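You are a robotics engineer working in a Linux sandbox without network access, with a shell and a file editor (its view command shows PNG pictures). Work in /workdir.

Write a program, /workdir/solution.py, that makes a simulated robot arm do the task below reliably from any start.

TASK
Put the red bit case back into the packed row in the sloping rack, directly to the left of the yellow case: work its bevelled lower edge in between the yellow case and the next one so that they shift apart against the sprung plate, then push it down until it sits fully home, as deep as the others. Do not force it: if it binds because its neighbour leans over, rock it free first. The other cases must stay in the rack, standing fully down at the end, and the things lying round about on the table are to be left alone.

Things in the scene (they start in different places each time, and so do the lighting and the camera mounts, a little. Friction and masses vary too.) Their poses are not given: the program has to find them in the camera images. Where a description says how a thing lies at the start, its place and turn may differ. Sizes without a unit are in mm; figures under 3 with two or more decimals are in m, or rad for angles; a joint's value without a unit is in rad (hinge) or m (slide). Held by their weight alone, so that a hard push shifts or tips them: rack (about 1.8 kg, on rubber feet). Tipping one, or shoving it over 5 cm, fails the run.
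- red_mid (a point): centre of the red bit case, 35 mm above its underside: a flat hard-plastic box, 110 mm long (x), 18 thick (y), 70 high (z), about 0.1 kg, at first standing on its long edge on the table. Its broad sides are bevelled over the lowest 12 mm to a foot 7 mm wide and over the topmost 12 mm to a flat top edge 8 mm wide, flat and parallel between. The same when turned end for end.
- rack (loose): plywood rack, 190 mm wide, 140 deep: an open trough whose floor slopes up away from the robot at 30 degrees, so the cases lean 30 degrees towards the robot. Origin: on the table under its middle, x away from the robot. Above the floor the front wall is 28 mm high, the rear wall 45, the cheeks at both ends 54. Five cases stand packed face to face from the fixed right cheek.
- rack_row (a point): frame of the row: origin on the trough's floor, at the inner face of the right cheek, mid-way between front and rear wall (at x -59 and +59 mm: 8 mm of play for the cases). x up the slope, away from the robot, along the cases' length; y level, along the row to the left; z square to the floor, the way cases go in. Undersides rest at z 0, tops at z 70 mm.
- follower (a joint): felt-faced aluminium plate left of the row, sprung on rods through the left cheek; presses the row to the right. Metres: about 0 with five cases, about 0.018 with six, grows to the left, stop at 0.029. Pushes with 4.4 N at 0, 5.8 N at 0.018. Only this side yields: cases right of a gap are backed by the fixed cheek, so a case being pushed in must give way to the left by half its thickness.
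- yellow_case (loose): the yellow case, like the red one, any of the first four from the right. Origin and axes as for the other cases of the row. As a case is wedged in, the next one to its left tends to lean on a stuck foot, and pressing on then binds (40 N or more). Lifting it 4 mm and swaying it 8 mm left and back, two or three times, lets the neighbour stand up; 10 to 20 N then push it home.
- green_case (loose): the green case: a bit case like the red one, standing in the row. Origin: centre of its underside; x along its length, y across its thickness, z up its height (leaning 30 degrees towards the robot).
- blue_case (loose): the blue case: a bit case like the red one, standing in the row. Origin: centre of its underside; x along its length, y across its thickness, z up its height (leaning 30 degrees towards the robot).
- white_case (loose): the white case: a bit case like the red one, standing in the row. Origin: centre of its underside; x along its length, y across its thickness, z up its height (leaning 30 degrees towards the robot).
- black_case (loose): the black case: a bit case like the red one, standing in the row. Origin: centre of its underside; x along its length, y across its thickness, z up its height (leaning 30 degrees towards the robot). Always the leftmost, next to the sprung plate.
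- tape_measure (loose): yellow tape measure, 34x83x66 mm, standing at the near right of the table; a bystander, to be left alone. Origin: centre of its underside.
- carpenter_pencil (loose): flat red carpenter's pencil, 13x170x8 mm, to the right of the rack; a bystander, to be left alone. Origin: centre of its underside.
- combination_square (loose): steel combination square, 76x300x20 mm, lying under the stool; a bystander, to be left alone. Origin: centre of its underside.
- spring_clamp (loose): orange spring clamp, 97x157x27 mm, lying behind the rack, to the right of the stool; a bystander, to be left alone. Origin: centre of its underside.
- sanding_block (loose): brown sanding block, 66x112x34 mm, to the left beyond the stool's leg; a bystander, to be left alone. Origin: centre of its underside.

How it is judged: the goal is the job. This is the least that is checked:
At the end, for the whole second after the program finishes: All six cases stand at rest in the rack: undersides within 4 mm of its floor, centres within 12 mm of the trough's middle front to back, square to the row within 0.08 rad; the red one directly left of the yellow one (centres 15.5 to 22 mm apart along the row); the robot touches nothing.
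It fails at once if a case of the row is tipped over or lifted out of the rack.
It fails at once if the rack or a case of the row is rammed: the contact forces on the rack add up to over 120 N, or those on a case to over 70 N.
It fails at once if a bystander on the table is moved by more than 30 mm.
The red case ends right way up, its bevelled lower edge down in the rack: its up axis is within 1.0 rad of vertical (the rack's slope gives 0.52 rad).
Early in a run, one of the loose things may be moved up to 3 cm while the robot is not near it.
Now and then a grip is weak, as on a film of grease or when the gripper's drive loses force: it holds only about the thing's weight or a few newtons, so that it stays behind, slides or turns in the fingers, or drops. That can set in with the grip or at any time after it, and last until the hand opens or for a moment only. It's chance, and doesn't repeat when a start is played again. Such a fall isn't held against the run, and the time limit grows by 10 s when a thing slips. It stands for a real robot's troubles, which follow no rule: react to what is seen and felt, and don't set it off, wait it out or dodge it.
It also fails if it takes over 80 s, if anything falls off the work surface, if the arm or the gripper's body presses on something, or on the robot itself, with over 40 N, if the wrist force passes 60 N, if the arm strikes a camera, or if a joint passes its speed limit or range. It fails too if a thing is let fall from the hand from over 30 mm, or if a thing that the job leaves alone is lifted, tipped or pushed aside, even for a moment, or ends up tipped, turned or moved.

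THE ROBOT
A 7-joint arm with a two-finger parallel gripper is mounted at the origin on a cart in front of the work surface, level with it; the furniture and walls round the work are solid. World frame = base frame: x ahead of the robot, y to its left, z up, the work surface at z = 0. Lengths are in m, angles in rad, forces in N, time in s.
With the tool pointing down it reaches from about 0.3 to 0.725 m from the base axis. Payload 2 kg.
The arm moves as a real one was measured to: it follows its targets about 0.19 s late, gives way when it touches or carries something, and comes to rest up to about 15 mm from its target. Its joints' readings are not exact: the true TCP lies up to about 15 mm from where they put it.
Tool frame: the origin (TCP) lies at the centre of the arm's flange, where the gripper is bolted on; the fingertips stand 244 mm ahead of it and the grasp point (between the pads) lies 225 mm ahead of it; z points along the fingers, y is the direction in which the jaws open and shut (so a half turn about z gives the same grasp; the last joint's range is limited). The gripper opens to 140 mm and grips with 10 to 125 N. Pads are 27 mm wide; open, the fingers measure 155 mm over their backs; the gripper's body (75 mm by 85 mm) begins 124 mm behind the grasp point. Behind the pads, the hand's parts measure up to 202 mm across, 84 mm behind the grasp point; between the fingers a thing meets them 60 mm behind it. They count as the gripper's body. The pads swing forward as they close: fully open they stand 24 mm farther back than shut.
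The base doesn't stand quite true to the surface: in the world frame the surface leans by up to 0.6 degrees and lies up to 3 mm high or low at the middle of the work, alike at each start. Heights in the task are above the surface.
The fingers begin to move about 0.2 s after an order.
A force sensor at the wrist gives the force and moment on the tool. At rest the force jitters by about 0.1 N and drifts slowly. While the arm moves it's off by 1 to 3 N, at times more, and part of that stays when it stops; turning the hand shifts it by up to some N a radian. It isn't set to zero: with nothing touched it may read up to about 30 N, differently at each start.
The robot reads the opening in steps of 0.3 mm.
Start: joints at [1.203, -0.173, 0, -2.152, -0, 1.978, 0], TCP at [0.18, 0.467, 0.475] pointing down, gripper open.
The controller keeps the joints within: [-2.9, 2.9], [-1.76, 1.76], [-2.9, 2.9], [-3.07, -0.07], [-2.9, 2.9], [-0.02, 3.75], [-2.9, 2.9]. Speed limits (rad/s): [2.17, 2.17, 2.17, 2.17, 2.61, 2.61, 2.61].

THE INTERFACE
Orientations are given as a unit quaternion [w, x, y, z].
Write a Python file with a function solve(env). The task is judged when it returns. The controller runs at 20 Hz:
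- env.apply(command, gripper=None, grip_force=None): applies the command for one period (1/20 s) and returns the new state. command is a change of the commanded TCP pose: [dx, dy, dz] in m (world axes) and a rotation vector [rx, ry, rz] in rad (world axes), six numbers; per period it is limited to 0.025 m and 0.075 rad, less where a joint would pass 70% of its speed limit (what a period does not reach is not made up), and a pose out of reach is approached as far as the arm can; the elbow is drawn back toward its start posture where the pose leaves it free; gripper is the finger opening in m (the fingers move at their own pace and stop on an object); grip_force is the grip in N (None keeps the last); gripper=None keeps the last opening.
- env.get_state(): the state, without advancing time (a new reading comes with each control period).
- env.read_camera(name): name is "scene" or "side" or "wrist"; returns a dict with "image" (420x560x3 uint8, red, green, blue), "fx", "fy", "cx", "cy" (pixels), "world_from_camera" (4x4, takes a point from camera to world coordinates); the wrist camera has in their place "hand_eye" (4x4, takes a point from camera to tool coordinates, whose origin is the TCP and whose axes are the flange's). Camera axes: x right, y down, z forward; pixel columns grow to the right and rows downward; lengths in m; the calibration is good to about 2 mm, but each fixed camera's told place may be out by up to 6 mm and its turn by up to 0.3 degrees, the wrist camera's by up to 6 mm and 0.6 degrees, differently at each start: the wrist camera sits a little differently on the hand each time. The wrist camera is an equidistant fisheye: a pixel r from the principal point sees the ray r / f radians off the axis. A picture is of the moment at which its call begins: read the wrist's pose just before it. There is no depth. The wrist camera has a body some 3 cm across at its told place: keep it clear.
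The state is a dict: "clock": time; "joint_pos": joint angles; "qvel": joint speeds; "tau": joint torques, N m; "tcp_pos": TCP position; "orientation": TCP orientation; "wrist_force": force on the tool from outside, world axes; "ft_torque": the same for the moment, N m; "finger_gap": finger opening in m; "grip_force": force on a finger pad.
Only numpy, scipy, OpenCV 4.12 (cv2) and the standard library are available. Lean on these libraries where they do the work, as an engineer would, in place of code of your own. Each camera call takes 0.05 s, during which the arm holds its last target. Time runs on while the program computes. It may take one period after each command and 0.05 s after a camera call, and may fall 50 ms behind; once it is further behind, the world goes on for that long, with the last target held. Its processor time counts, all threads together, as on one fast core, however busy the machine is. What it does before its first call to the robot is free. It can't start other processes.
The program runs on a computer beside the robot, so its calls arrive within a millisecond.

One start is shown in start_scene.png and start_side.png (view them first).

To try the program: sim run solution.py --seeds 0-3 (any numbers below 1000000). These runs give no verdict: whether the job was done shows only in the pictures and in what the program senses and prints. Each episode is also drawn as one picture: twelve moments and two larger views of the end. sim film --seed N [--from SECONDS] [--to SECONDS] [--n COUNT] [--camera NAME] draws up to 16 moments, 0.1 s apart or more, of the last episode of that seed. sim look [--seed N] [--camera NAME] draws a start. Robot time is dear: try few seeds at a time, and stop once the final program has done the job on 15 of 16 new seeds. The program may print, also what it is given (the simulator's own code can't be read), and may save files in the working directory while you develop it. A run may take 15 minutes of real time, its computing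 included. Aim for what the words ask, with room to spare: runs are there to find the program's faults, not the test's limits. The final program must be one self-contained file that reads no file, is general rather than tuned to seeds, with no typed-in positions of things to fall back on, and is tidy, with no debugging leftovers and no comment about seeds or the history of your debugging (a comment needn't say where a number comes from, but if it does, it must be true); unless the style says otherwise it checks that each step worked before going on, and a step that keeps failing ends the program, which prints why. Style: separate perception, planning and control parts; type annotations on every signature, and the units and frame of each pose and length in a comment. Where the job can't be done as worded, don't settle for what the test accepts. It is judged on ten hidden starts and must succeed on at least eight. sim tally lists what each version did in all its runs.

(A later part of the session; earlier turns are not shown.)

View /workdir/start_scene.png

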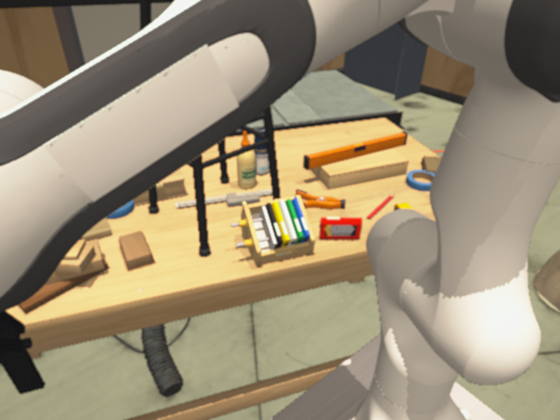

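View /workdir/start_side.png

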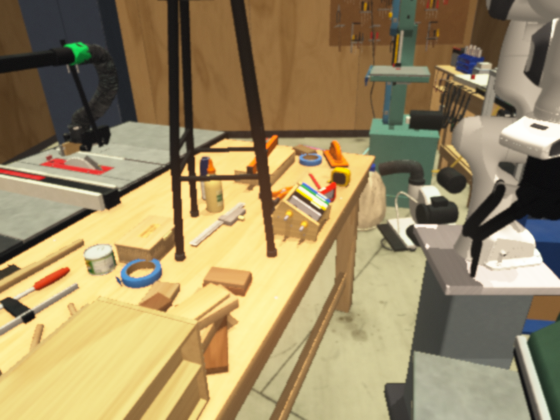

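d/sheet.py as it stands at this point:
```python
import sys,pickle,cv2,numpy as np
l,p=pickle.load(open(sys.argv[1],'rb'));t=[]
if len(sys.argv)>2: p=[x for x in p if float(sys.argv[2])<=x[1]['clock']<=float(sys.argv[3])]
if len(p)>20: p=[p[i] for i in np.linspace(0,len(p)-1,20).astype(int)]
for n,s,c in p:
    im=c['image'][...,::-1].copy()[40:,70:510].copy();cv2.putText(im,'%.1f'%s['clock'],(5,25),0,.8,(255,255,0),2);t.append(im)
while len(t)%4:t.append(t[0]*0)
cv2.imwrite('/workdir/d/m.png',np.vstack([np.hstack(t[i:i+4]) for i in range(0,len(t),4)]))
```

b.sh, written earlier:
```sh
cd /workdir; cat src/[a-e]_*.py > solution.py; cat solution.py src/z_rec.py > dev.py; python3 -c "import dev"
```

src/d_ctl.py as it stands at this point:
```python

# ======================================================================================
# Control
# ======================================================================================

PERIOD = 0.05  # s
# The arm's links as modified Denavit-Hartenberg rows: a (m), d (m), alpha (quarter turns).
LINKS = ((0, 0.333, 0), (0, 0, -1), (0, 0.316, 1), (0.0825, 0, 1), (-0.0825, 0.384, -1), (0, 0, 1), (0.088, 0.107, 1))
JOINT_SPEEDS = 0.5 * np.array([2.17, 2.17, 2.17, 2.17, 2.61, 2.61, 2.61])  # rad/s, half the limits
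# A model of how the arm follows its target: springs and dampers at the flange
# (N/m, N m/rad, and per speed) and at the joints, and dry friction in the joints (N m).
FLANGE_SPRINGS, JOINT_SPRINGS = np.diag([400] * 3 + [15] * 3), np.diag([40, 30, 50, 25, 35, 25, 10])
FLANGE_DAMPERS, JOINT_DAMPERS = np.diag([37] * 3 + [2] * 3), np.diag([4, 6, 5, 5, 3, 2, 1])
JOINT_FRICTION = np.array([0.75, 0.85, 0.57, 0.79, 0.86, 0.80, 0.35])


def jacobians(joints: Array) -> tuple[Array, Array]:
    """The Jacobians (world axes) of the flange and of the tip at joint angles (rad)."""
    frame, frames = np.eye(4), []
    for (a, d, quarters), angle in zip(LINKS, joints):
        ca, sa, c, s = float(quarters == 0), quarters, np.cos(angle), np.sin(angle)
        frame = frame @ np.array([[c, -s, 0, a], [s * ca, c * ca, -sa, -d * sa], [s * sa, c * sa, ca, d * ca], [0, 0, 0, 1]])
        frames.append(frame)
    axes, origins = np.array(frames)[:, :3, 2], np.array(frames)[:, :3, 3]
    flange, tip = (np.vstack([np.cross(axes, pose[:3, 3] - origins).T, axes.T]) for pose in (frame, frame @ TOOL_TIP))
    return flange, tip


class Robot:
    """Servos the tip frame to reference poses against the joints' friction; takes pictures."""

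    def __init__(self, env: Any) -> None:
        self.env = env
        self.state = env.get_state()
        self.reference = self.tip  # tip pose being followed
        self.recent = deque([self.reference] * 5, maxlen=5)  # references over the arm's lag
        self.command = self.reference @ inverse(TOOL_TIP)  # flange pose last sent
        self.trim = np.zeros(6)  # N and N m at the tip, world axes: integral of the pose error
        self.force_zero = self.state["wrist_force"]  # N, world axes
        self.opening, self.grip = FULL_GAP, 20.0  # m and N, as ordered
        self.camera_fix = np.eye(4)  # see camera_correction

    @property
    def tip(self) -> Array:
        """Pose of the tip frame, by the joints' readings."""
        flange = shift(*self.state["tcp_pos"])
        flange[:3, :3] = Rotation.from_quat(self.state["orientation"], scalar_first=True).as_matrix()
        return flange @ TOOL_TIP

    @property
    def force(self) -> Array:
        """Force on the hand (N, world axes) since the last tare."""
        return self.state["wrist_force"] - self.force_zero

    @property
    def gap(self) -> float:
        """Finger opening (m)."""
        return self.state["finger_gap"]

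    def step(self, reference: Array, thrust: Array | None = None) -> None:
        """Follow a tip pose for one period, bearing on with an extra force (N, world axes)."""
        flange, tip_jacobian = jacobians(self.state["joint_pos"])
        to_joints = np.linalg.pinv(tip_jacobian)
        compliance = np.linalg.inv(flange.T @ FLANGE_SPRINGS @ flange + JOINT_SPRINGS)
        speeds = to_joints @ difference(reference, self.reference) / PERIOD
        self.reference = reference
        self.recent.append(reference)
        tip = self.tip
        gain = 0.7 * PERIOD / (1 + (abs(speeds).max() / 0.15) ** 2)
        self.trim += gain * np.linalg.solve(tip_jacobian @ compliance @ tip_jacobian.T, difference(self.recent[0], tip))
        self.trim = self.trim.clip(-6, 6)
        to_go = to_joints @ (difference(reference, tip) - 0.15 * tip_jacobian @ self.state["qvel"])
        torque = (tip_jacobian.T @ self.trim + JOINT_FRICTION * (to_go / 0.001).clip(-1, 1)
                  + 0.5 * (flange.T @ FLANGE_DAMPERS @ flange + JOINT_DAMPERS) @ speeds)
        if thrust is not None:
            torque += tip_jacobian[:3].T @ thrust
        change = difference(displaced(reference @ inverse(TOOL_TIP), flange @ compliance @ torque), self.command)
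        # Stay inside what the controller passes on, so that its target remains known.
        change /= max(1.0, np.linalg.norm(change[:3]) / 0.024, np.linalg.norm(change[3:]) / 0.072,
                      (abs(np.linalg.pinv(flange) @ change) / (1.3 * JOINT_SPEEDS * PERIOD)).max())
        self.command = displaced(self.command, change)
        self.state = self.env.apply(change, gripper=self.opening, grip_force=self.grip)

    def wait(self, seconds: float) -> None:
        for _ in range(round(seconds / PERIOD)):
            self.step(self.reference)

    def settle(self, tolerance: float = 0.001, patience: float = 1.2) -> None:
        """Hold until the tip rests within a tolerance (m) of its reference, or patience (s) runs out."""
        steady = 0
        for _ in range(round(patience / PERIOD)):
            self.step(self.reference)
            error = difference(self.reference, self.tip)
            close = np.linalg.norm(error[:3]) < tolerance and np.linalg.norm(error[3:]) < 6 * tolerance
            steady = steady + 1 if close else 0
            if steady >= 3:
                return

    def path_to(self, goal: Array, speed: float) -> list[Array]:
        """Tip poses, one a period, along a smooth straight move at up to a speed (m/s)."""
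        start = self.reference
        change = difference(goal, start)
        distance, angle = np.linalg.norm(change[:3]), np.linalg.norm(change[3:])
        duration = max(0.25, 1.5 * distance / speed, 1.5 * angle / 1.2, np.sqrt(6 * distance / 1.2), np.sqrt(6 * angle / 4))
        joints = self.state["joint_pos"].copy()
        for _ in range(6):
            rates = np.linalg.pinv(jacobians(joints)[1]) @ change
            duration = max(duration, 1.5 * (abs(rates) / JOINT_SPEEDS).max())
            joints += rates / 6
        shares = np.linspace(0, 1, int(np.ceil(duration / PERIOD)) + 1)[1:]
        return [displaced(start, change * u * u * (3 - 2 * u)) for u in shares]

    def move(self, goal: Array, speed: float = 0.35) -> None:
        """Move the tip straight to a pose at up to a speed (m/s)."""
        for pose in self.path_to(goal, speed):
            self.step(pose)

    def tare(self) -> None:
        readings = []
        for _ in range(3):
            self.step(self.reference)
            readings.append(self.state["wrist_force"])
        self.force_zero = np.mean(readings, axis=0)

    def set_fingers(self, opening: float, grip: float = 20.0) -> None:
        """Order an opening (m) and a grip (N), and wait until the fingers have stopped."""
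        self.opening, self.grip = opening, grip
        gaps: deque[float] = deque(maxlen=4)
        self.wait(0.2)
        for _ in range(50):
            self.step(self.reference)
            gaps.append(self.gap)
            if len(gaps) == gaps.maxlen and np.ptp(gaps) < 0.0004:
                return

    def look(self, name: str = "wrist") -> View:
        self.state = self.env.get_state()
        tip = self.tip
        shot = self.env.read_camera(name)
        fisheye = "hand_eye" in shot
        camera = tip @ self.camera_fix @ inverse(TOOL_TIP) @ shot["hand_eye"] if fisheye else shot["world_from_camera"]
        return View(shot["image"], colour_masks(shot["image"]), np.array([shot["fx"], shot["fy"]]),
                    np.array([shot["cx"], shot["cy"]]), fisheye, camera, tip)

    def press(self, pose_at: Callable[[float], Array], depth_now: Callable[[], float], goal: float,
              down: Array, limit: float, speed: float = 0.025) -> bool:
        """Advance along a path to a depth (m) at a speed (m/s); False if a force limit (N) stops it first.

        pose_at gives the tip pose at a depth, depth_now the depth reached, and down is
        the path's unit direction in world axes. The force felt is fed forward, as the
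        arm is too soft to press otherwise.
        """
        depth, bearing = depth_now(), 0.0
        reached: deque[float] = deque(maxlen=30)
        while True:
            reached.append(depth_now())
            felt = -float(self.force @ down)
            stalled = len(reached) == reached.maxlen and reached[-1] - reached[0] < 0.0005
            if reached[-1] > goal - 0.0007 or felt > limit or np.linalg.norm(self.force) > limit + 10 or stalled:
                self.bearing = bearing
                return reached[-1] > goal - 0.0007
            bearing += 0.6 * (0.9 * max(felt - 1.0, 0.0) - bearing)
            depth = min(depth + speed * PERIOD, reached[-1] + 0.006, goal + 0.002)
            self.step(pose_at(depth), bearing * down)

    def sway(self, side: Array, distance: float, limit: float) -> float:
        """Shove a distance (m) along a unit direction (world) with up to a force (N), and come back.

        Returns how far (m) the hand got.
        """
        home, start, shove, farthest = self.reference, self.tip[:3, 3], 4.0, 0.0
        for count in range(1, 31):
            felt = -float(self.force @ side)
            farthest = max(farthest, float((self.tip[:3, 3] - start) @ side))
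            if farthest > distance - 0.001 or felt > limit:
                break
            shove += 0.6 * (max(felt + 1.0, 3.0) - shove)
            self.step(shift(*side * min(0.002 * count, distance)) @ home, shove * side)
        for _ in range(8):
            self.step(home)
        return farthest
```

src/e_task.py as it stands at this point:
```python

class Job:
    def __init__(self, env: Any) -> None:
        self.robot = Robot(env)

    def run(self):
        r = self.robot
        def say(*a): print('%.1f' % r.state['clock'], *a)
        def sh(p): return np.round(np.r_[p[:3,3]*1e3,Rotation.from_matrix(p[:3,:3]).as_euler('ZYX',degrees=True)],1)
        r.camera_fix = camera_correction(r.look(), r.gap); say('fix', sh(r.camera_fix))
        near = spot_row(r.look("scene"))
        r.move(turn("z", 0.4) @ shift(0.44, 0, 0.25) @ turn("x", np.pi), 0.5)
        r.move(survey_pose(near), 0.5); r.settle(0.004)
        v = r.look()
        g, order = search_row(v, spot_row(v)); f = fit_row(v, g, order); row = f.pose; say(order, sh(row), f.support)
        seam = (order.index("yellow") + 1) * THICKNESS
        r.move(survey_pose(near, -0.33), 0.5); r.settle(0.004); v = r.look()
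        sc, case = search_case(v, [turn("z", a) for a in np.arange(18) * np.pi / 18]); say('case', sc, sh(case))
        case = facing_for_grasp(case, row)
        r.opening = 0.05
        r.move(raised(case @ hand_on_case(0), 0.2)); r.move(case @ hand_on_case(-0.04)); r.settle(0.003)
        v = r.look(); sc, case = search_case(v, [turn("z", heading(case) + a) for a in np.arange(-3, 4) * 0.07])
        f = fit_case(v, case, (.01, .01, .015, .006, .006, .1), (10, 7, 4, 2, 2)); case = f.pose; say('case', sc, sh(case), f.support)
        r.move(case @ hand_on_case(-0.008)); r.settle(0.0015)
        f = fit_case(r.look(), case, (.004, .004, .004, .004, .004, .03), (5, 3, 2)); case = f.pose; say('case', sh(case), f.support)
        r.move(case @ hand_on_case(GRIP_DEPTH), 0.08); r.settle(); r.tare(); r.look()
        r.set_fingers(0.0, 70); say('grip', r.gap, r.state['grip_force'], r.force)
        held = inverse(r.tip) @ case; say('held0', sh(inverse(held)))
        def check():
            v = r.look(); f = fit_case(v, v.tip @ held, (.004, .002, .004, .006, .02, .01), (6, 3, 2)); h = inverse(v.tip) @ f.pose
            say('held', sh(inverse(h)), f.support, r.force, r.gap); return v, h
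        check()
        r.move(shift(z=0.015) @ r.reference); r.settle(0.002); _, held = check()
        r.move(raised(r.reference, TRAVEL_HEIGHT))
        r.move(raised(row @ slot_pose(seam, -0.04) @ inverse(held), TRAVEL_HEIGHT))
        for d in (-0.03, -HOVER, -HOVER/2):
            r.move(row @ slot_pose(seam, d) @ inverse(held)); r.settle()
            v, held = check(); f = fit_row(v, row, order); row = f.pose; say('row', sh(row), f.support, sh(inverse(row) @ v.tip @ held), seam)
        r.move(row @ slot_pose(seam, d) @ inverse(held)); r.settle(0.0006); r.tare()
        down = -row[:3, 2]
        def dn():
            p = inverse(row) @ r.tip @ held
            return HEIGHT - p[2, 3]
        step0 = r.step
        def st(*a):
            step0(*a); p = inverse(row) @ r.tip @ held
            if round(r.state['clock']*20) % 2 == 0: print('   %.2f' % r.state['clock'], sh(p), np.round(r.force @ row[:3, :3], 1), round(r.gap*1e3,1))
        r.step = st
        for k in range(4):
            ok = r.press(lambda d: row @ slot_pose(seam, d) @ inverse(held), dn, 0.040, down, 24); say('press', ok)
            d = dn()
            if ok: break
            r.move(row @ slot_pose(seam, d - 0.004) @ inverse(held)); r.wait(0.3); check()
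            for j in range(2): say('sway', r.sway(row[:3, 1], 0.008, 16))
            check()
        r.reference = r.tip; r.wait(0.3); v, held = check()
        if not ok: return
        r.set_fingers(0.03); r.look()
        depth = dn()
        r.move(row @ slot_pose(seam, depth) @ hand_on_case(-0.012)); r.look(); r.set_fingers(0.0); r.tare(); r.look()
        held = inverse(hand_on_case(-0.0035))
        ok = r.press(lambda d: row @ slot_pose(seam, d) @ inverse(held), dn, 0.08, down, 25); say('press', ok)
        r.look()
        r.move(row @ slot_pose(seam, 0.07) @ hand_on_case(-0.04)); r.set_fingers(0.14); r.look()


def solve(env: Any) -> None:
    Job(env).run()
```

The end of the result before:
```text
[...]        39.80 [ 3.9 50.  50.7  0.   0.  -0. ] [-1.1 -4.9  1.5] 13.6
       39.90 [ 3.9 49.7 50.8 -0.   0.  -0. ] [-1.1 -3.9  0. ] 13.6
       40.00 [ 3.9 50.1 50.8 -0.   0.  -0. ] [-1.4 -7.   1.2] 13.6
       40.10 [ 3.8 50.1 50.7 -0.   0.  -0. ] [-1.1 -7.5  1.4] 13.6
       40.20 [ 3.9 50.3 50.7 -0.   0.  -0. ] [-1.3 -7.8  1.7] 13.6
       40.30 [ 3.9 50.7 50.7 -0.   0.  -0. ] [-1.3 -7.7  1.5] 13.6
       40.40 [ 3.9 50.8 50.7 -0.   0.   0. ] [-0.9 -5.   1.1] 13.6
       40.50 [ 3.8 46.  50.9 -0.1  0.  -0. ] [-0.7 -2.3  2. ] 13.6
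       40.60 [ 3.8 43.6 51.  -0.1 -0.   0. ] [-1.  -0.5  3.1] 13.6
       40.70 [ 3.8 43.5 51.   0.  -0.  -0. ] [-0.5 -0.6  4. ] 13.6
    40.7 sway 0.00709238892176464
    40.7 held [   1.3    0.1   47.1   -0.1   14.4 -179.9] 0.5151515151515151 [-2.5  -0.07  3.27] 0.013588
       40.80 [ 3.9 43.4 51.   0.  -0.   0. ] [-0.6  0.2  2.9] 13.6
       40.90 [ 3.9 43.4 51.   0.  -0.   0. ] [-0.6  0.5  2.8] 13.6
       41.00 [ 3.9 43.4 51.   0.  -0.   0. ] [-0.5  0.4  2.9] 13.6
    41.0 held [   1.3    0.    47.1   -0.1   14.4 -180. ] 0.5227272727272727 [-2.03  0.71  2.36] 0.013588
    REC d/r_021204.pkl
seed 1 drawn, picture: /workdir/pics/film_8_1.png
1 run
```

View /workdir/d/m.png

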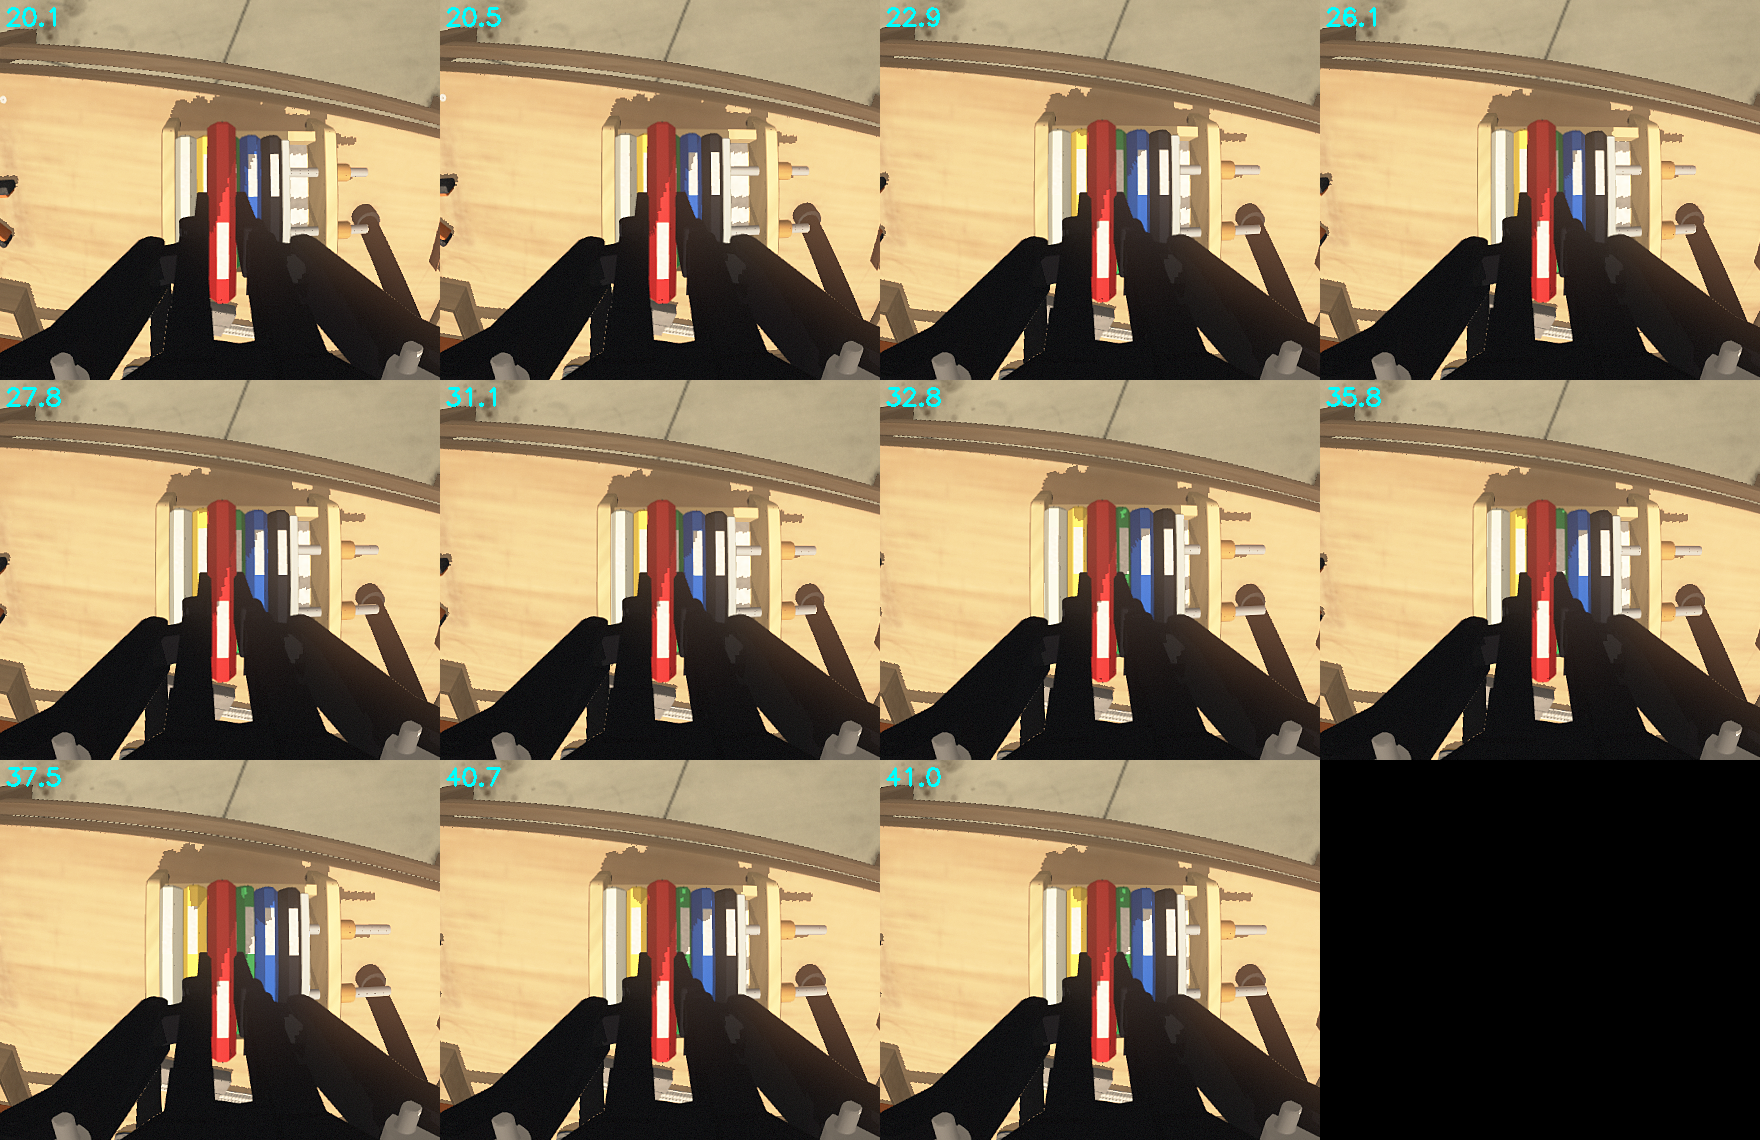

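```bash
cd /workdir; python3 -c "
import pickle
l,p=pickle.load(open('d/r_021204.pkl','rb'))
print([(round(s['clock'],2),round(s['finger_gap']*1e3,1),round(s['grip_force'],1)) for c,g,s in l if 11.2<s['clock']<13.6 or 21.3<s['clock']<21.8 or (13.6<s['clock']<21 and round(s['clock']*20)%10==0)])"
python3 - <<'E'
s=open('src/d_ctl.py').read()
s=s.replace("down: Array, limit: float, speed: float = 0.025) -> bool:","down: Array, limit: float, speed: float = 0.025, aid=None) -> bool:")
s=s.replace("self.step(pose_at(depth), bearing * down)","self.step(pose_at(depth), bearing * down + (aid(reached[-1]) if aid else 0))")
s=s.replace("max(felt + 1.0, 3.0)","max(felt + 2.0, 3.0)")
s=s.replace("""        for _ in range(8):
            self.step(home)
""","""        for count in range(7, -1, -1):
            shove += 0.6 * (0.7 * max(-float(self.force @ side), 0.0) * (count > 1) - shove)
            self.step(shift(*side * farthest * max(count - 2, 0) / 6) @ home, shove * side)
""")
open('src/d_ctl.py','w').write(s)
s=open('src/e_task.py').read()
s=s.replace("0.040, down, 24);","0.041, down, 24, aid=lambda d: row[:3,1]*np.interp(d,(0.002,0.005),(0,4.5)));")
open('src/e_task.py','w').write(s)
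E
sh b.sh && sim run dev.py --seeds 1 | tee d/out.txt; python3 d/sheet.py $(grep REC d/out.txt | awk '{print $2}') 20 100
```

View /workdir/d/m.png

```text
[(11.25, 49.9, 0.0), (11.3, 49.9, 0.0), (11.35, 49.9, 0.0), (11.45, 49.9, 0.0), (11.5, 49.9, 0.0), (11.55, 49.9, 0.0), (11.6, 49.9, 0.0), (11.65, 40.1, 0.0), (11.7, 27.8, 0.0), (11.75, 15.8, 34.7), (11.8, 13.6, 72.0), (11.85, 13.6, 72.2), (11.9, 13.6, 72.4), (11.95, 13.6, 72.2), (12.05, 16.1, 30.5), (12.1, 16.4, 28.5), (12.15, 16.4, 28.0), (12.2, 16.4, 28.0), (12.25, 16.4, 28.0), (12.3, 16.4, 28.0), (12.35, 16.4, 28.0), (12.4, 16.4, 28.0), (12.45, 16.4, 28.0), (12.5, 16.4, 28.0), (12.55, 16.4, 28.0), (12.6, 16.4, 28.0), (12.65, 16.4, 28.0), (12.7, 16.4, 28.0), (12.75, 16.4, 28.0), (12.8, 16.4, 28.0), (12.85, 16.4, 28.0), (12.9, 16.4, 28.0), (12.95, 16.4, 28.0), (13.0, 16.4, 28.0), (13.05, 16.4, 28.0), (13.1, 16.4, 28.0), (13.15, 16.4, 28.0), (13.2, 16.4, 28.0), (13.25, 16.4, 28.0), (13.3, 16.4, 28.0), (13.35, 16.4, 28.0), (13.4, 16.4, 28.0), (13.45, 16.4, 28.0), (13.5, 16.4, 28.0), (14.0, 16.4, 28.0), (14.5, 16.4, 28.0), (15.0, 16.4, 28.0), (15.5, 16.4, 28.0), (16.0, 16.4, 28.0), (16.5, 16.4, 28.0), (17.0, 16.4, 28.0), (17.5, 16.4, 28.0), (18.0, 16.4, 28.0), (18.5, 16.4, 28.0), (19.0, 16.4, 27.9), (19.5, 16.4, 27.9), (20.0, 16.4, 27.9), (20.5, 16.4, 27.9), (21.35, 16.4, 27.9), (21.4, 16.4, 27.9), (21.45, 16.4, 27.9), (21.5, 16.4, 28.0), (21.55, 16.4, 28.6), (21.6, 13.6, 70.5), (21.65, 13.6, 74.7), (21.7, 13.6, 74.8), (21.75, 13.6, 75.2)]
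seed 1: ran (34.25 s)
  peaks (forces smoothed over 0.04 s; joint_speed as a share of its limit): {'wrist_N': 32.94, 'joint_speed': 0.41}
  printed:
    0.0 fix [-2.4 -3.3  2.1  0.2 -0.   0. ]
    3.0 ['white', 'yellow', 'green', 'blue', 'black'] [ 515.8 -196.5   48.6  -12.4  -30.1   -0. ] 0.9965277777777778
    4.2 case 0.6003722548484802 [ 577.3 -345.9    0.     0.     0.     0. ]
    8.6 case 0.891552209854126 [ 568.9 -339.9    5.1 -177.6    0.1    0.1] 0.7785714285714286
    9.4 case [ 569.1 -339.2    4.9 -177.4    0.1    0.2] 0.7727272727272727
    11.9 grip 0.013588 72.35132536667152 [-0.51 -0.3   1.38]
    11.9 held0 [  -0.5    0.    47.9    0.1   15.  -180. ]
    11.9 held [  0.    0.2  48.6   0.1  14.7 180. ] 0.5681818181818182 [-0.51 -0.3   1.38] 0.013588
    13.5 held [ -0.    0.2  48.4   0.1  14.9 180. ] 0.5681818181818182 [-0.35  0.08 -0.61] 0.013588
    19.2 held [  0.3   0.1  48.2   0.   14.5 179.9] 0.5075757575757576 [-2.7  -3.45 -1.49] 0.013588
    19.2 row [ 515.  -194.9   46.5  -12.   -30.1   -0.4] 0.2604166666666667 [  5.4  33.9 100.9  -0.3   0.5   0.2] 0.036
    20.1 held [  0.4   0.1  48.2  -0.1  14.3 179.9] 0.5075757575757576 [-3.08 -3.61 -1.85] 0.013588
    20.1 row [ 513.6 -194.3   48.7  -12.1  -30.1   -0.4] 0.3715277777777778 [ 3.1 35.5 77.5  0.1  0.3  0.2] 0.036
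    20.6 held [  0.4   0.   48.4  -0.1  14.2 179.8] 0.5378787878787878 [-2.75 -3.23 -1.55] 0.013588
    20.6 row [ 513.8 -194.3   48.6  -12.   -30.1   -0.6] 0.3263888888888889 [ 4.5 36.1 75.1  0.   0.1  0.2] 0.036
       21.70 [ 4.1 36.  74.4  0.   0.   0. ] [ 0.2 -0.1  0. ] 13.6
       21.80 [ 5.  35.8 73.4  0.  -0.1 -0. ] [0.6 0.4 0.3] 13.6
       21.90 [ 5.  35.8 71.  -0.  -0.2 -0. ] [ 0.1 -0.6  0.6] 13.6
       22.00 [ 2.5 35.9 68.6 -0.1  0.2  0. ] [-0.4 -1.6  0.6] 13.6
       22.10 [ 2.9 36.  67.7 -0.   0.2  0. ] [-2.  -2.1 10.2] 13.6
       22.20 [ 2.7 36.  67.6 -0.   0.2  0. ] [-1.1 -2.6 13.5] 13.6
       22.30 [ 2.8 36.  67.3 -0.   0.2  0. ] [-0.9 -1.9 14.7] 13.6
       22.40 [ 2.9 36.5 66.3 -0.   0.2 -0. ] [-0.9 -1.3 15.2] 13.6
       22.50 [ 3.1 37.5 64.2  0.   0.1  0. ] [-0.7 -2.6 15.3] 13.6
       22.60 [ 3.2 39.  61.9  0.   0.1 -0. ] [-0.4 -4.7 15.2] 13.6
       22.70 [ 3.4 40.  59.5  0.   0.1  0. ] [-0.5 -4.8 19.9] 13.6
       22.80 [ 3.5 41.2 56.6 -0.   0.1  0.1] [ 0.1 -2.6 17.2] 13.6
       22.90 [ 2.8 42.6 53.8  0.   0.2  0. ] [ 1.7 -3.9 13.7] 13.6
       23.00 [ 3.2 43.3 52.   0.   0.3  0.1] [-0.5 -3.7 15.7] 13.6
       23.10 [ 3.4 44.3 49.6  0.   0.2  0.1] [-1.6 -3.2 16.5] 13.6
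       23.20 [ 3.5 45.6 46.3  0.   0.1  0. ] [ 0.4 -2.4 11.5] 13.6
       23.30 [ 3.2 45.8 42.2  0.   0.   0. ] [ 1.7 -2.6 12.6] 13.6
       23.40 [ 3.1 45.7 40.6  0.   0.2  0. ] [ 0.5 -2.6 13.8] 13.6
       23.50 [ 3.3 45.7 40.2  0.   0.1  0. ] [-1.2 -2.5 15.2] 13.6
       23.60 [ 3.4 45.8 38.5  0.   0.   0. ] [-0.4 -2.  16.6] 13.6
       23.70 [ 3.5 45.8 36.6  0.1  0.   0. ] [-0.5 -0.9 17.8] 13.6
       23.80 [ 3.6 45.9 34.8  0.1  0.1  0. ] [-0.2 -1.5 20.3] 13.6
       23.90 [ 3.6 45.9 33.7  0.1  0.1  0.1] [-0.5 -1.2 23.4] 13.6
    23.9 press False
       24.00 [ 3.6 46.  33.   0.1  0.1  0.1] [-0.7 -0.5 26.5] 13.6
       24.10 [ 4.  45.8 33.   0.1  0.1  0. ] [-2.7  1.2 13. ] 13.6
       24.20 [ 3.8 45.8 33.4  0.1  0.   0. ] [0.  0.9 0. ] 13.6
       24.30 [ 3.6 45.8 34.   0.1  0.   0. ] [ 0.1  0.4 -2.2] 13.6
       24.40 [ 3.6 45.8 34.   0.1  0.   0. ] [ 0.   0.6 -2.5] 13.6
       24.50 [ 3.5 45.8 33.9  0.1  0.   0. ] [ 0.2  0.7 -2.2] 13.6
    24.5 held [  0.5   0.   48.   -0.1  14.  179.8] 0.5303030303030303 [ 1.44  0.37 -1.84] 0.013588
       24.60 [ 3.5 45.8 33.9  0.1  0.   0. ] [ 0.2  0.6 -2.2] 13.6
       24.70 [ 3.6 46.4 33.9  0.1  0.   0. ] [-0.3 -5.4 -0.1] 13.6
       24.80 [ 3.6 46.8 34.   0.   0.  -0.1] [-0.7 -7.2 -0.7] 13.6
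       24.90 [ 3.6 48.6 34.  -0.   0.  -0.1] [-0.5 -8.2 -0.6] 13.6
       25.00 [ 3.7 51.5 34.   0.   0.  -0. ] [-0.  -8.8 -0.6] 13.6
       25.10 [ 3.7 53.8 34.   0.2  0.   0.1] [ 0.3 -7.3 -1. ] 13.6
       25.20 [ 3.7 53.2 34.1  0.1  0.   0. ] [-0.1 -5.1 -0.6] 13.6
       25.30 [ 3.6 50.1 34.3 -0.  -0.   0. ] [-0.2 -4.5 -0.6] 13.6
       25.40 [ 3.5 45.8 34.5 -0.1 -0.  -0. ] [ 0.2 -1.6  0.4] 13.6
    25.4 sway 0.0073060927557014235
       25.50 [ 3.5 45.9 34.5 -0.  -0.  -0. ] [-0.3 -1.7 -1.7] 13.6
       25.60 [ 3.6 46.4 34.5 -0.  -0.  -0. ] [-0.6 -6.7 -0.6] 13.6
       25.70 [ 3.6 47.7 34.7 -0.1 -0.  -0. ] [-0.3 -8.2 -0.8] 13.6
       25.80 [ 3.6 51.4 34.9  0.   0.  -0. ] [-1.1 -7.6 -0.9] 13.6
       25.90 [ 3.7 54.9 34.9  0.3  0.   0.1] [-0.1 -5.9 -1.6] 13.6
       26.00 [ 3.7 54.6 35.   0.2  0.   0.1] [-0.6 -4.6 -0.5] 13.6
       26.10 [ 3.5 50.2 35.1 -0.   0.   0. ] [ 0.5 -4.6 -1.8] 13.6
       26.20 [ 3.4 45.6 35.3 -0.1 -0.  -0.1] [-0.2  2.  -2.1] 13.6
    26.2 sway 0.007365899805617153
    26.2 held [  0.5   0.1  48.   -0.2  14.  179.8] 0.5227272727272727 [-0.43 -4.33 -1.6 ] 0.013588
       26.40 [ 3.5 45.8 35.4 -0.  -0.  -0.1] [-0.4 -0.1 -1.7] 13.6
       26.50 [ 3.7 46.  35.1  0.  -0.  -0. ] [-1.9 -2.9  5.2] 13.6
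       26.60 [ 3.6 46.  34.9  0.  -0.   0. ] [-1.1 -2.8  7.5] 13.6
       26.70 [ 3.7 45.9 34.2  0.  -0.  -0. ] [-0.9 -2.2  8.8] 13.6
       26.80 [ 3.8 46.  33.1  0.  -0.1  0. ] [-0.7 -3.5  9.3] 13.6
       26.90 [ 3.9 46.  31.5  0.  -0.1  0. ] [-0.3 -1.1 10.9] 13.6
       27.00 [ 3.9 46.  30.   0.  -0.1  0. ] [-0.3 -2.  10.3] 13.6
    27.1 press True
       27.10 [ 4. 46. 29.  0. -0.  0.] [-0.5 -1.4 11.1] 13.6
       27.20 [ 4.1 46.  29.   0.  -0.   0. ] [-0.5 -0.9  1.9] 13.6
       27.30 [ 4.  45.9 29.   0.  -0.   0. ] [-0.4 -0.5  0.5] 13.6
    27.4 held [  0.4   0.   48.1  -0.1  13.9 179.8] 0.5303030303030303 [-0.74 -0.55  0.69] 0.013588
       27.50 [ 3.7 46.  29.3  0.   0.2  0.1] [-0.4 -0.6  0.8] 13.6
       27.60 [ 3.7 46.  29.3  0.   0.2  0.1] [-0.2 -0.6  0.6] 13.6
       27.70 [ 3.7 46.  29.5  0.   0.2  0.1] [ 0.5 -0.1  0.6] 29.7
       27.80 [ 4.3 46.  29.8  0.   0.1  0.1] [0.6 0.1 0.7] 30.0
       28.00 [ 4.3 46.  29.8  0.   0.1  0.1] [0.6 0.1 1. ] 30.0
       28.10 [ 4.9 46.  31.1  0.   0.1  0.1] [1.3 0.7 0. ] 30.0
       28.20 [ 4.1 45.7 36.8 -0.   0.4  0.1] [ 0.1  0.8 -0.1] 30.0
       28.30 [ 3.9 45.4 46.9 -0.   0.7  0.2] [ 0.6 -0.5 -0.2] 30.0
       28.50 [13.1 45.3 64.5 -0.  -0.4  0.1] [2.2 0.5 2.2] 30.0
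       28.60 [12.8 45.4 65.3  0.  -0.3  0.1] [ 1.  -0.5  0.9] 30.0
       28.70 [ 9.  45.2 64.7 -0.   0.2  0.2] [-0.1 -0.1  0.4] 7.6
       28.80 [ 7.6 44.9 64.1 -0.   0.3  0.2] [0.5 0.2 0.9] 0.0
       28.90 [ 6.3 45.  64.1 -0.   0.5  0.2] [0.5 0.3 0.7] 0.0
       29.00 [ 5.5 45.1 64.1 -0.   0.6  0.2] [0.9 0.6 0.8] 0.0
       29.20 [ 6.3 45.  38.7 -0.1 -0.3 -0. ] [0.2 0.  0.2] 0.0
       29.30 [ 6.  45.  38.  -0.1 -0.2 -0. ] [-0.4 -0.2  0.4] 0.0
       29.40 [ 6.5 44.8 35.9 -0.1 -0.3 -0. ] [-0.5  0.3  0.4] 0.0
       29.50 [ 4.8 44.8 33.4 -0.1 -0.1 -0. ] [-0.4 -0.   0.1] 0.0
       29.60 [ 3.8 44.7 30.9 -0.1  0.1 -0. ] [ 0.5 -0.1 -0.1] 0.0
       29.70 [ 4.8 44.6 28.8 -0.1 -0.1 -0. ] [-0.5  0.8  8.5] -0.0
       29.80 [ 4.8 44.7 28.7 -0.  -0.1 -0. ] [-0.8  0.2  9.3] -0.0
       29.90 [ 5.3 44.7 28.  -0.  -0.1 -0. ] [-0.7  0.3 11. ] -0.0
       30.00 [ 5.7 44.7 27.3 -0.  -0.2 -0. ] [-0.6  0.8 12.2] -0.0
       30.10 [ 6.3 44.7 26.2 -0.  -0.3 -0. ] [-0.8  0.5 12.4] -0.0
       30.20 [ 6.6 44.7 24.1 -0.  -0.3 -0. ] [-0.7  1.3 12. ] -0.0
       30.30 [ 6.4 44.9 21.7 -0.  -0.3 -0. ] [ 0.8  1.1 11.4] -0.0
       30.40 [ 6.5 44.8 20.  -0.  -0.2 -0. ] [-0.4  2.3 15. ] -0.0
       30.50 [ 6.8 45.  18.3  0.  -0.3 -0. ] [0.3 0.6 5.5] -0.0
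       30.60 [ 6.7 45.  13.  -0.  -0.4 -0. ] [2.7 1.4 8.3] -0.0
       30.70 [ 6.5 45.1 10.8 -0.  -0.2 -0. ] [0.5 0.5 8.7] -0.0
       30.80 [ 6.6 45.1 10.7 -0.  -0.2 -0. ] [-0.2  0.4  9.8] -0.0
       30.90 [ 7.1 45.   9.4 -0.  -0.3 -0. ] [ 0.4  1.4 10.9] -0.0
       31.00 [ 7.5 45.1  7.3  0.  -0.4 -0. ] [1.8 0.7 9.5] -0.0
       31.10 [ 7.6 45.1  5.5  0.  -0.2 -0. ] [ 2.   2.  10.5] -0.0
       31.20 [ 7.1 45.3  3.7 -0.1 -0.2  0. ] [-1.4  1.2 17. ] -0.0
       31.30 [ 4.6 45.4  2.5 -0.1  0.   0. ] [-2.6 -0.3 20.2] 0.0
       31.40 [ 1.7 45.5  1.  -0.   0.3  0. ] [-5.6 -0.8 25.5] 0.0
    31.4 press False
       31.50 [-0.5 45.5 -0.  -0.1  0.5  0. ] [-5.1 -0.8 33.9] 0.0
       31.60 [-0.1 45.5  0.6 -0.1  0.5  0. ] [-6.  -0.8 13.4] 0.0
       31.70 [-0.5 45.5  1.8 -0.1  0.5  0. ] [-1.  -0.9  0. ] -0.0
       31.80 [ 0.5 45.   7.1 -0.1  0.5  0. ] [-0.4 -0.7 -0.1] -0.0
       31.90 [ 1.9 44.7 17.  -0.2  0.6  0. ] [-0.1 -1.  -0.4] -0.0
       32.00 [ 4.9 45.2 27.8 -0.2  0.3  0.1] [-1.  -0.8  1. ] -0.0
       32.10 [ 9.6 44.8 33.6 -0.1 -0.5  0. ] [-0.3 -0.3  1.2] -0.0
       32.20 [ 7.2 44.5 34.1 -0.1 -0.2 -0. ] [-0.7 -1.2  0.2] 9.8
       32.30 [ 5.3 45.1 33.9 -0.1 -0.   0. ] [ 0.2 -0.7  0.4] 34.8
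       32.40 [ 4.  45.3 33.9 -0.1  0.1  0. ] [-0.4 -0.2  0.1] 59.7
       32.50 [ 3.4 44.6 34.1 -0.1  0.1 -0. ] [-0.4 -0.9  0.7] 85.0
       32.60 [ 3.5 44.7 34.4 -0.1  0.1 -0. ] [-0.3 -0.7  0.6] 110.0
       32.70 [ 3.5 44.9 34.6 -0.1  0.1 -0. ] [-0.3 -0.7  1.2] 134.9
       32.80 [ 3.5 44.9 34.9 -0.1  0.1 -0. ] [-0.3 -0.2  0.8] 140.0
       32.90 [ 3.6 44.9 35.1 -0.1  0.  -0. ] [-0.2 -0.3  0.6] 140.0
    REC d/r_021204.pkl
seed 1 drawn, picture: /workdir/pics/film_9_1.png
1 run
```

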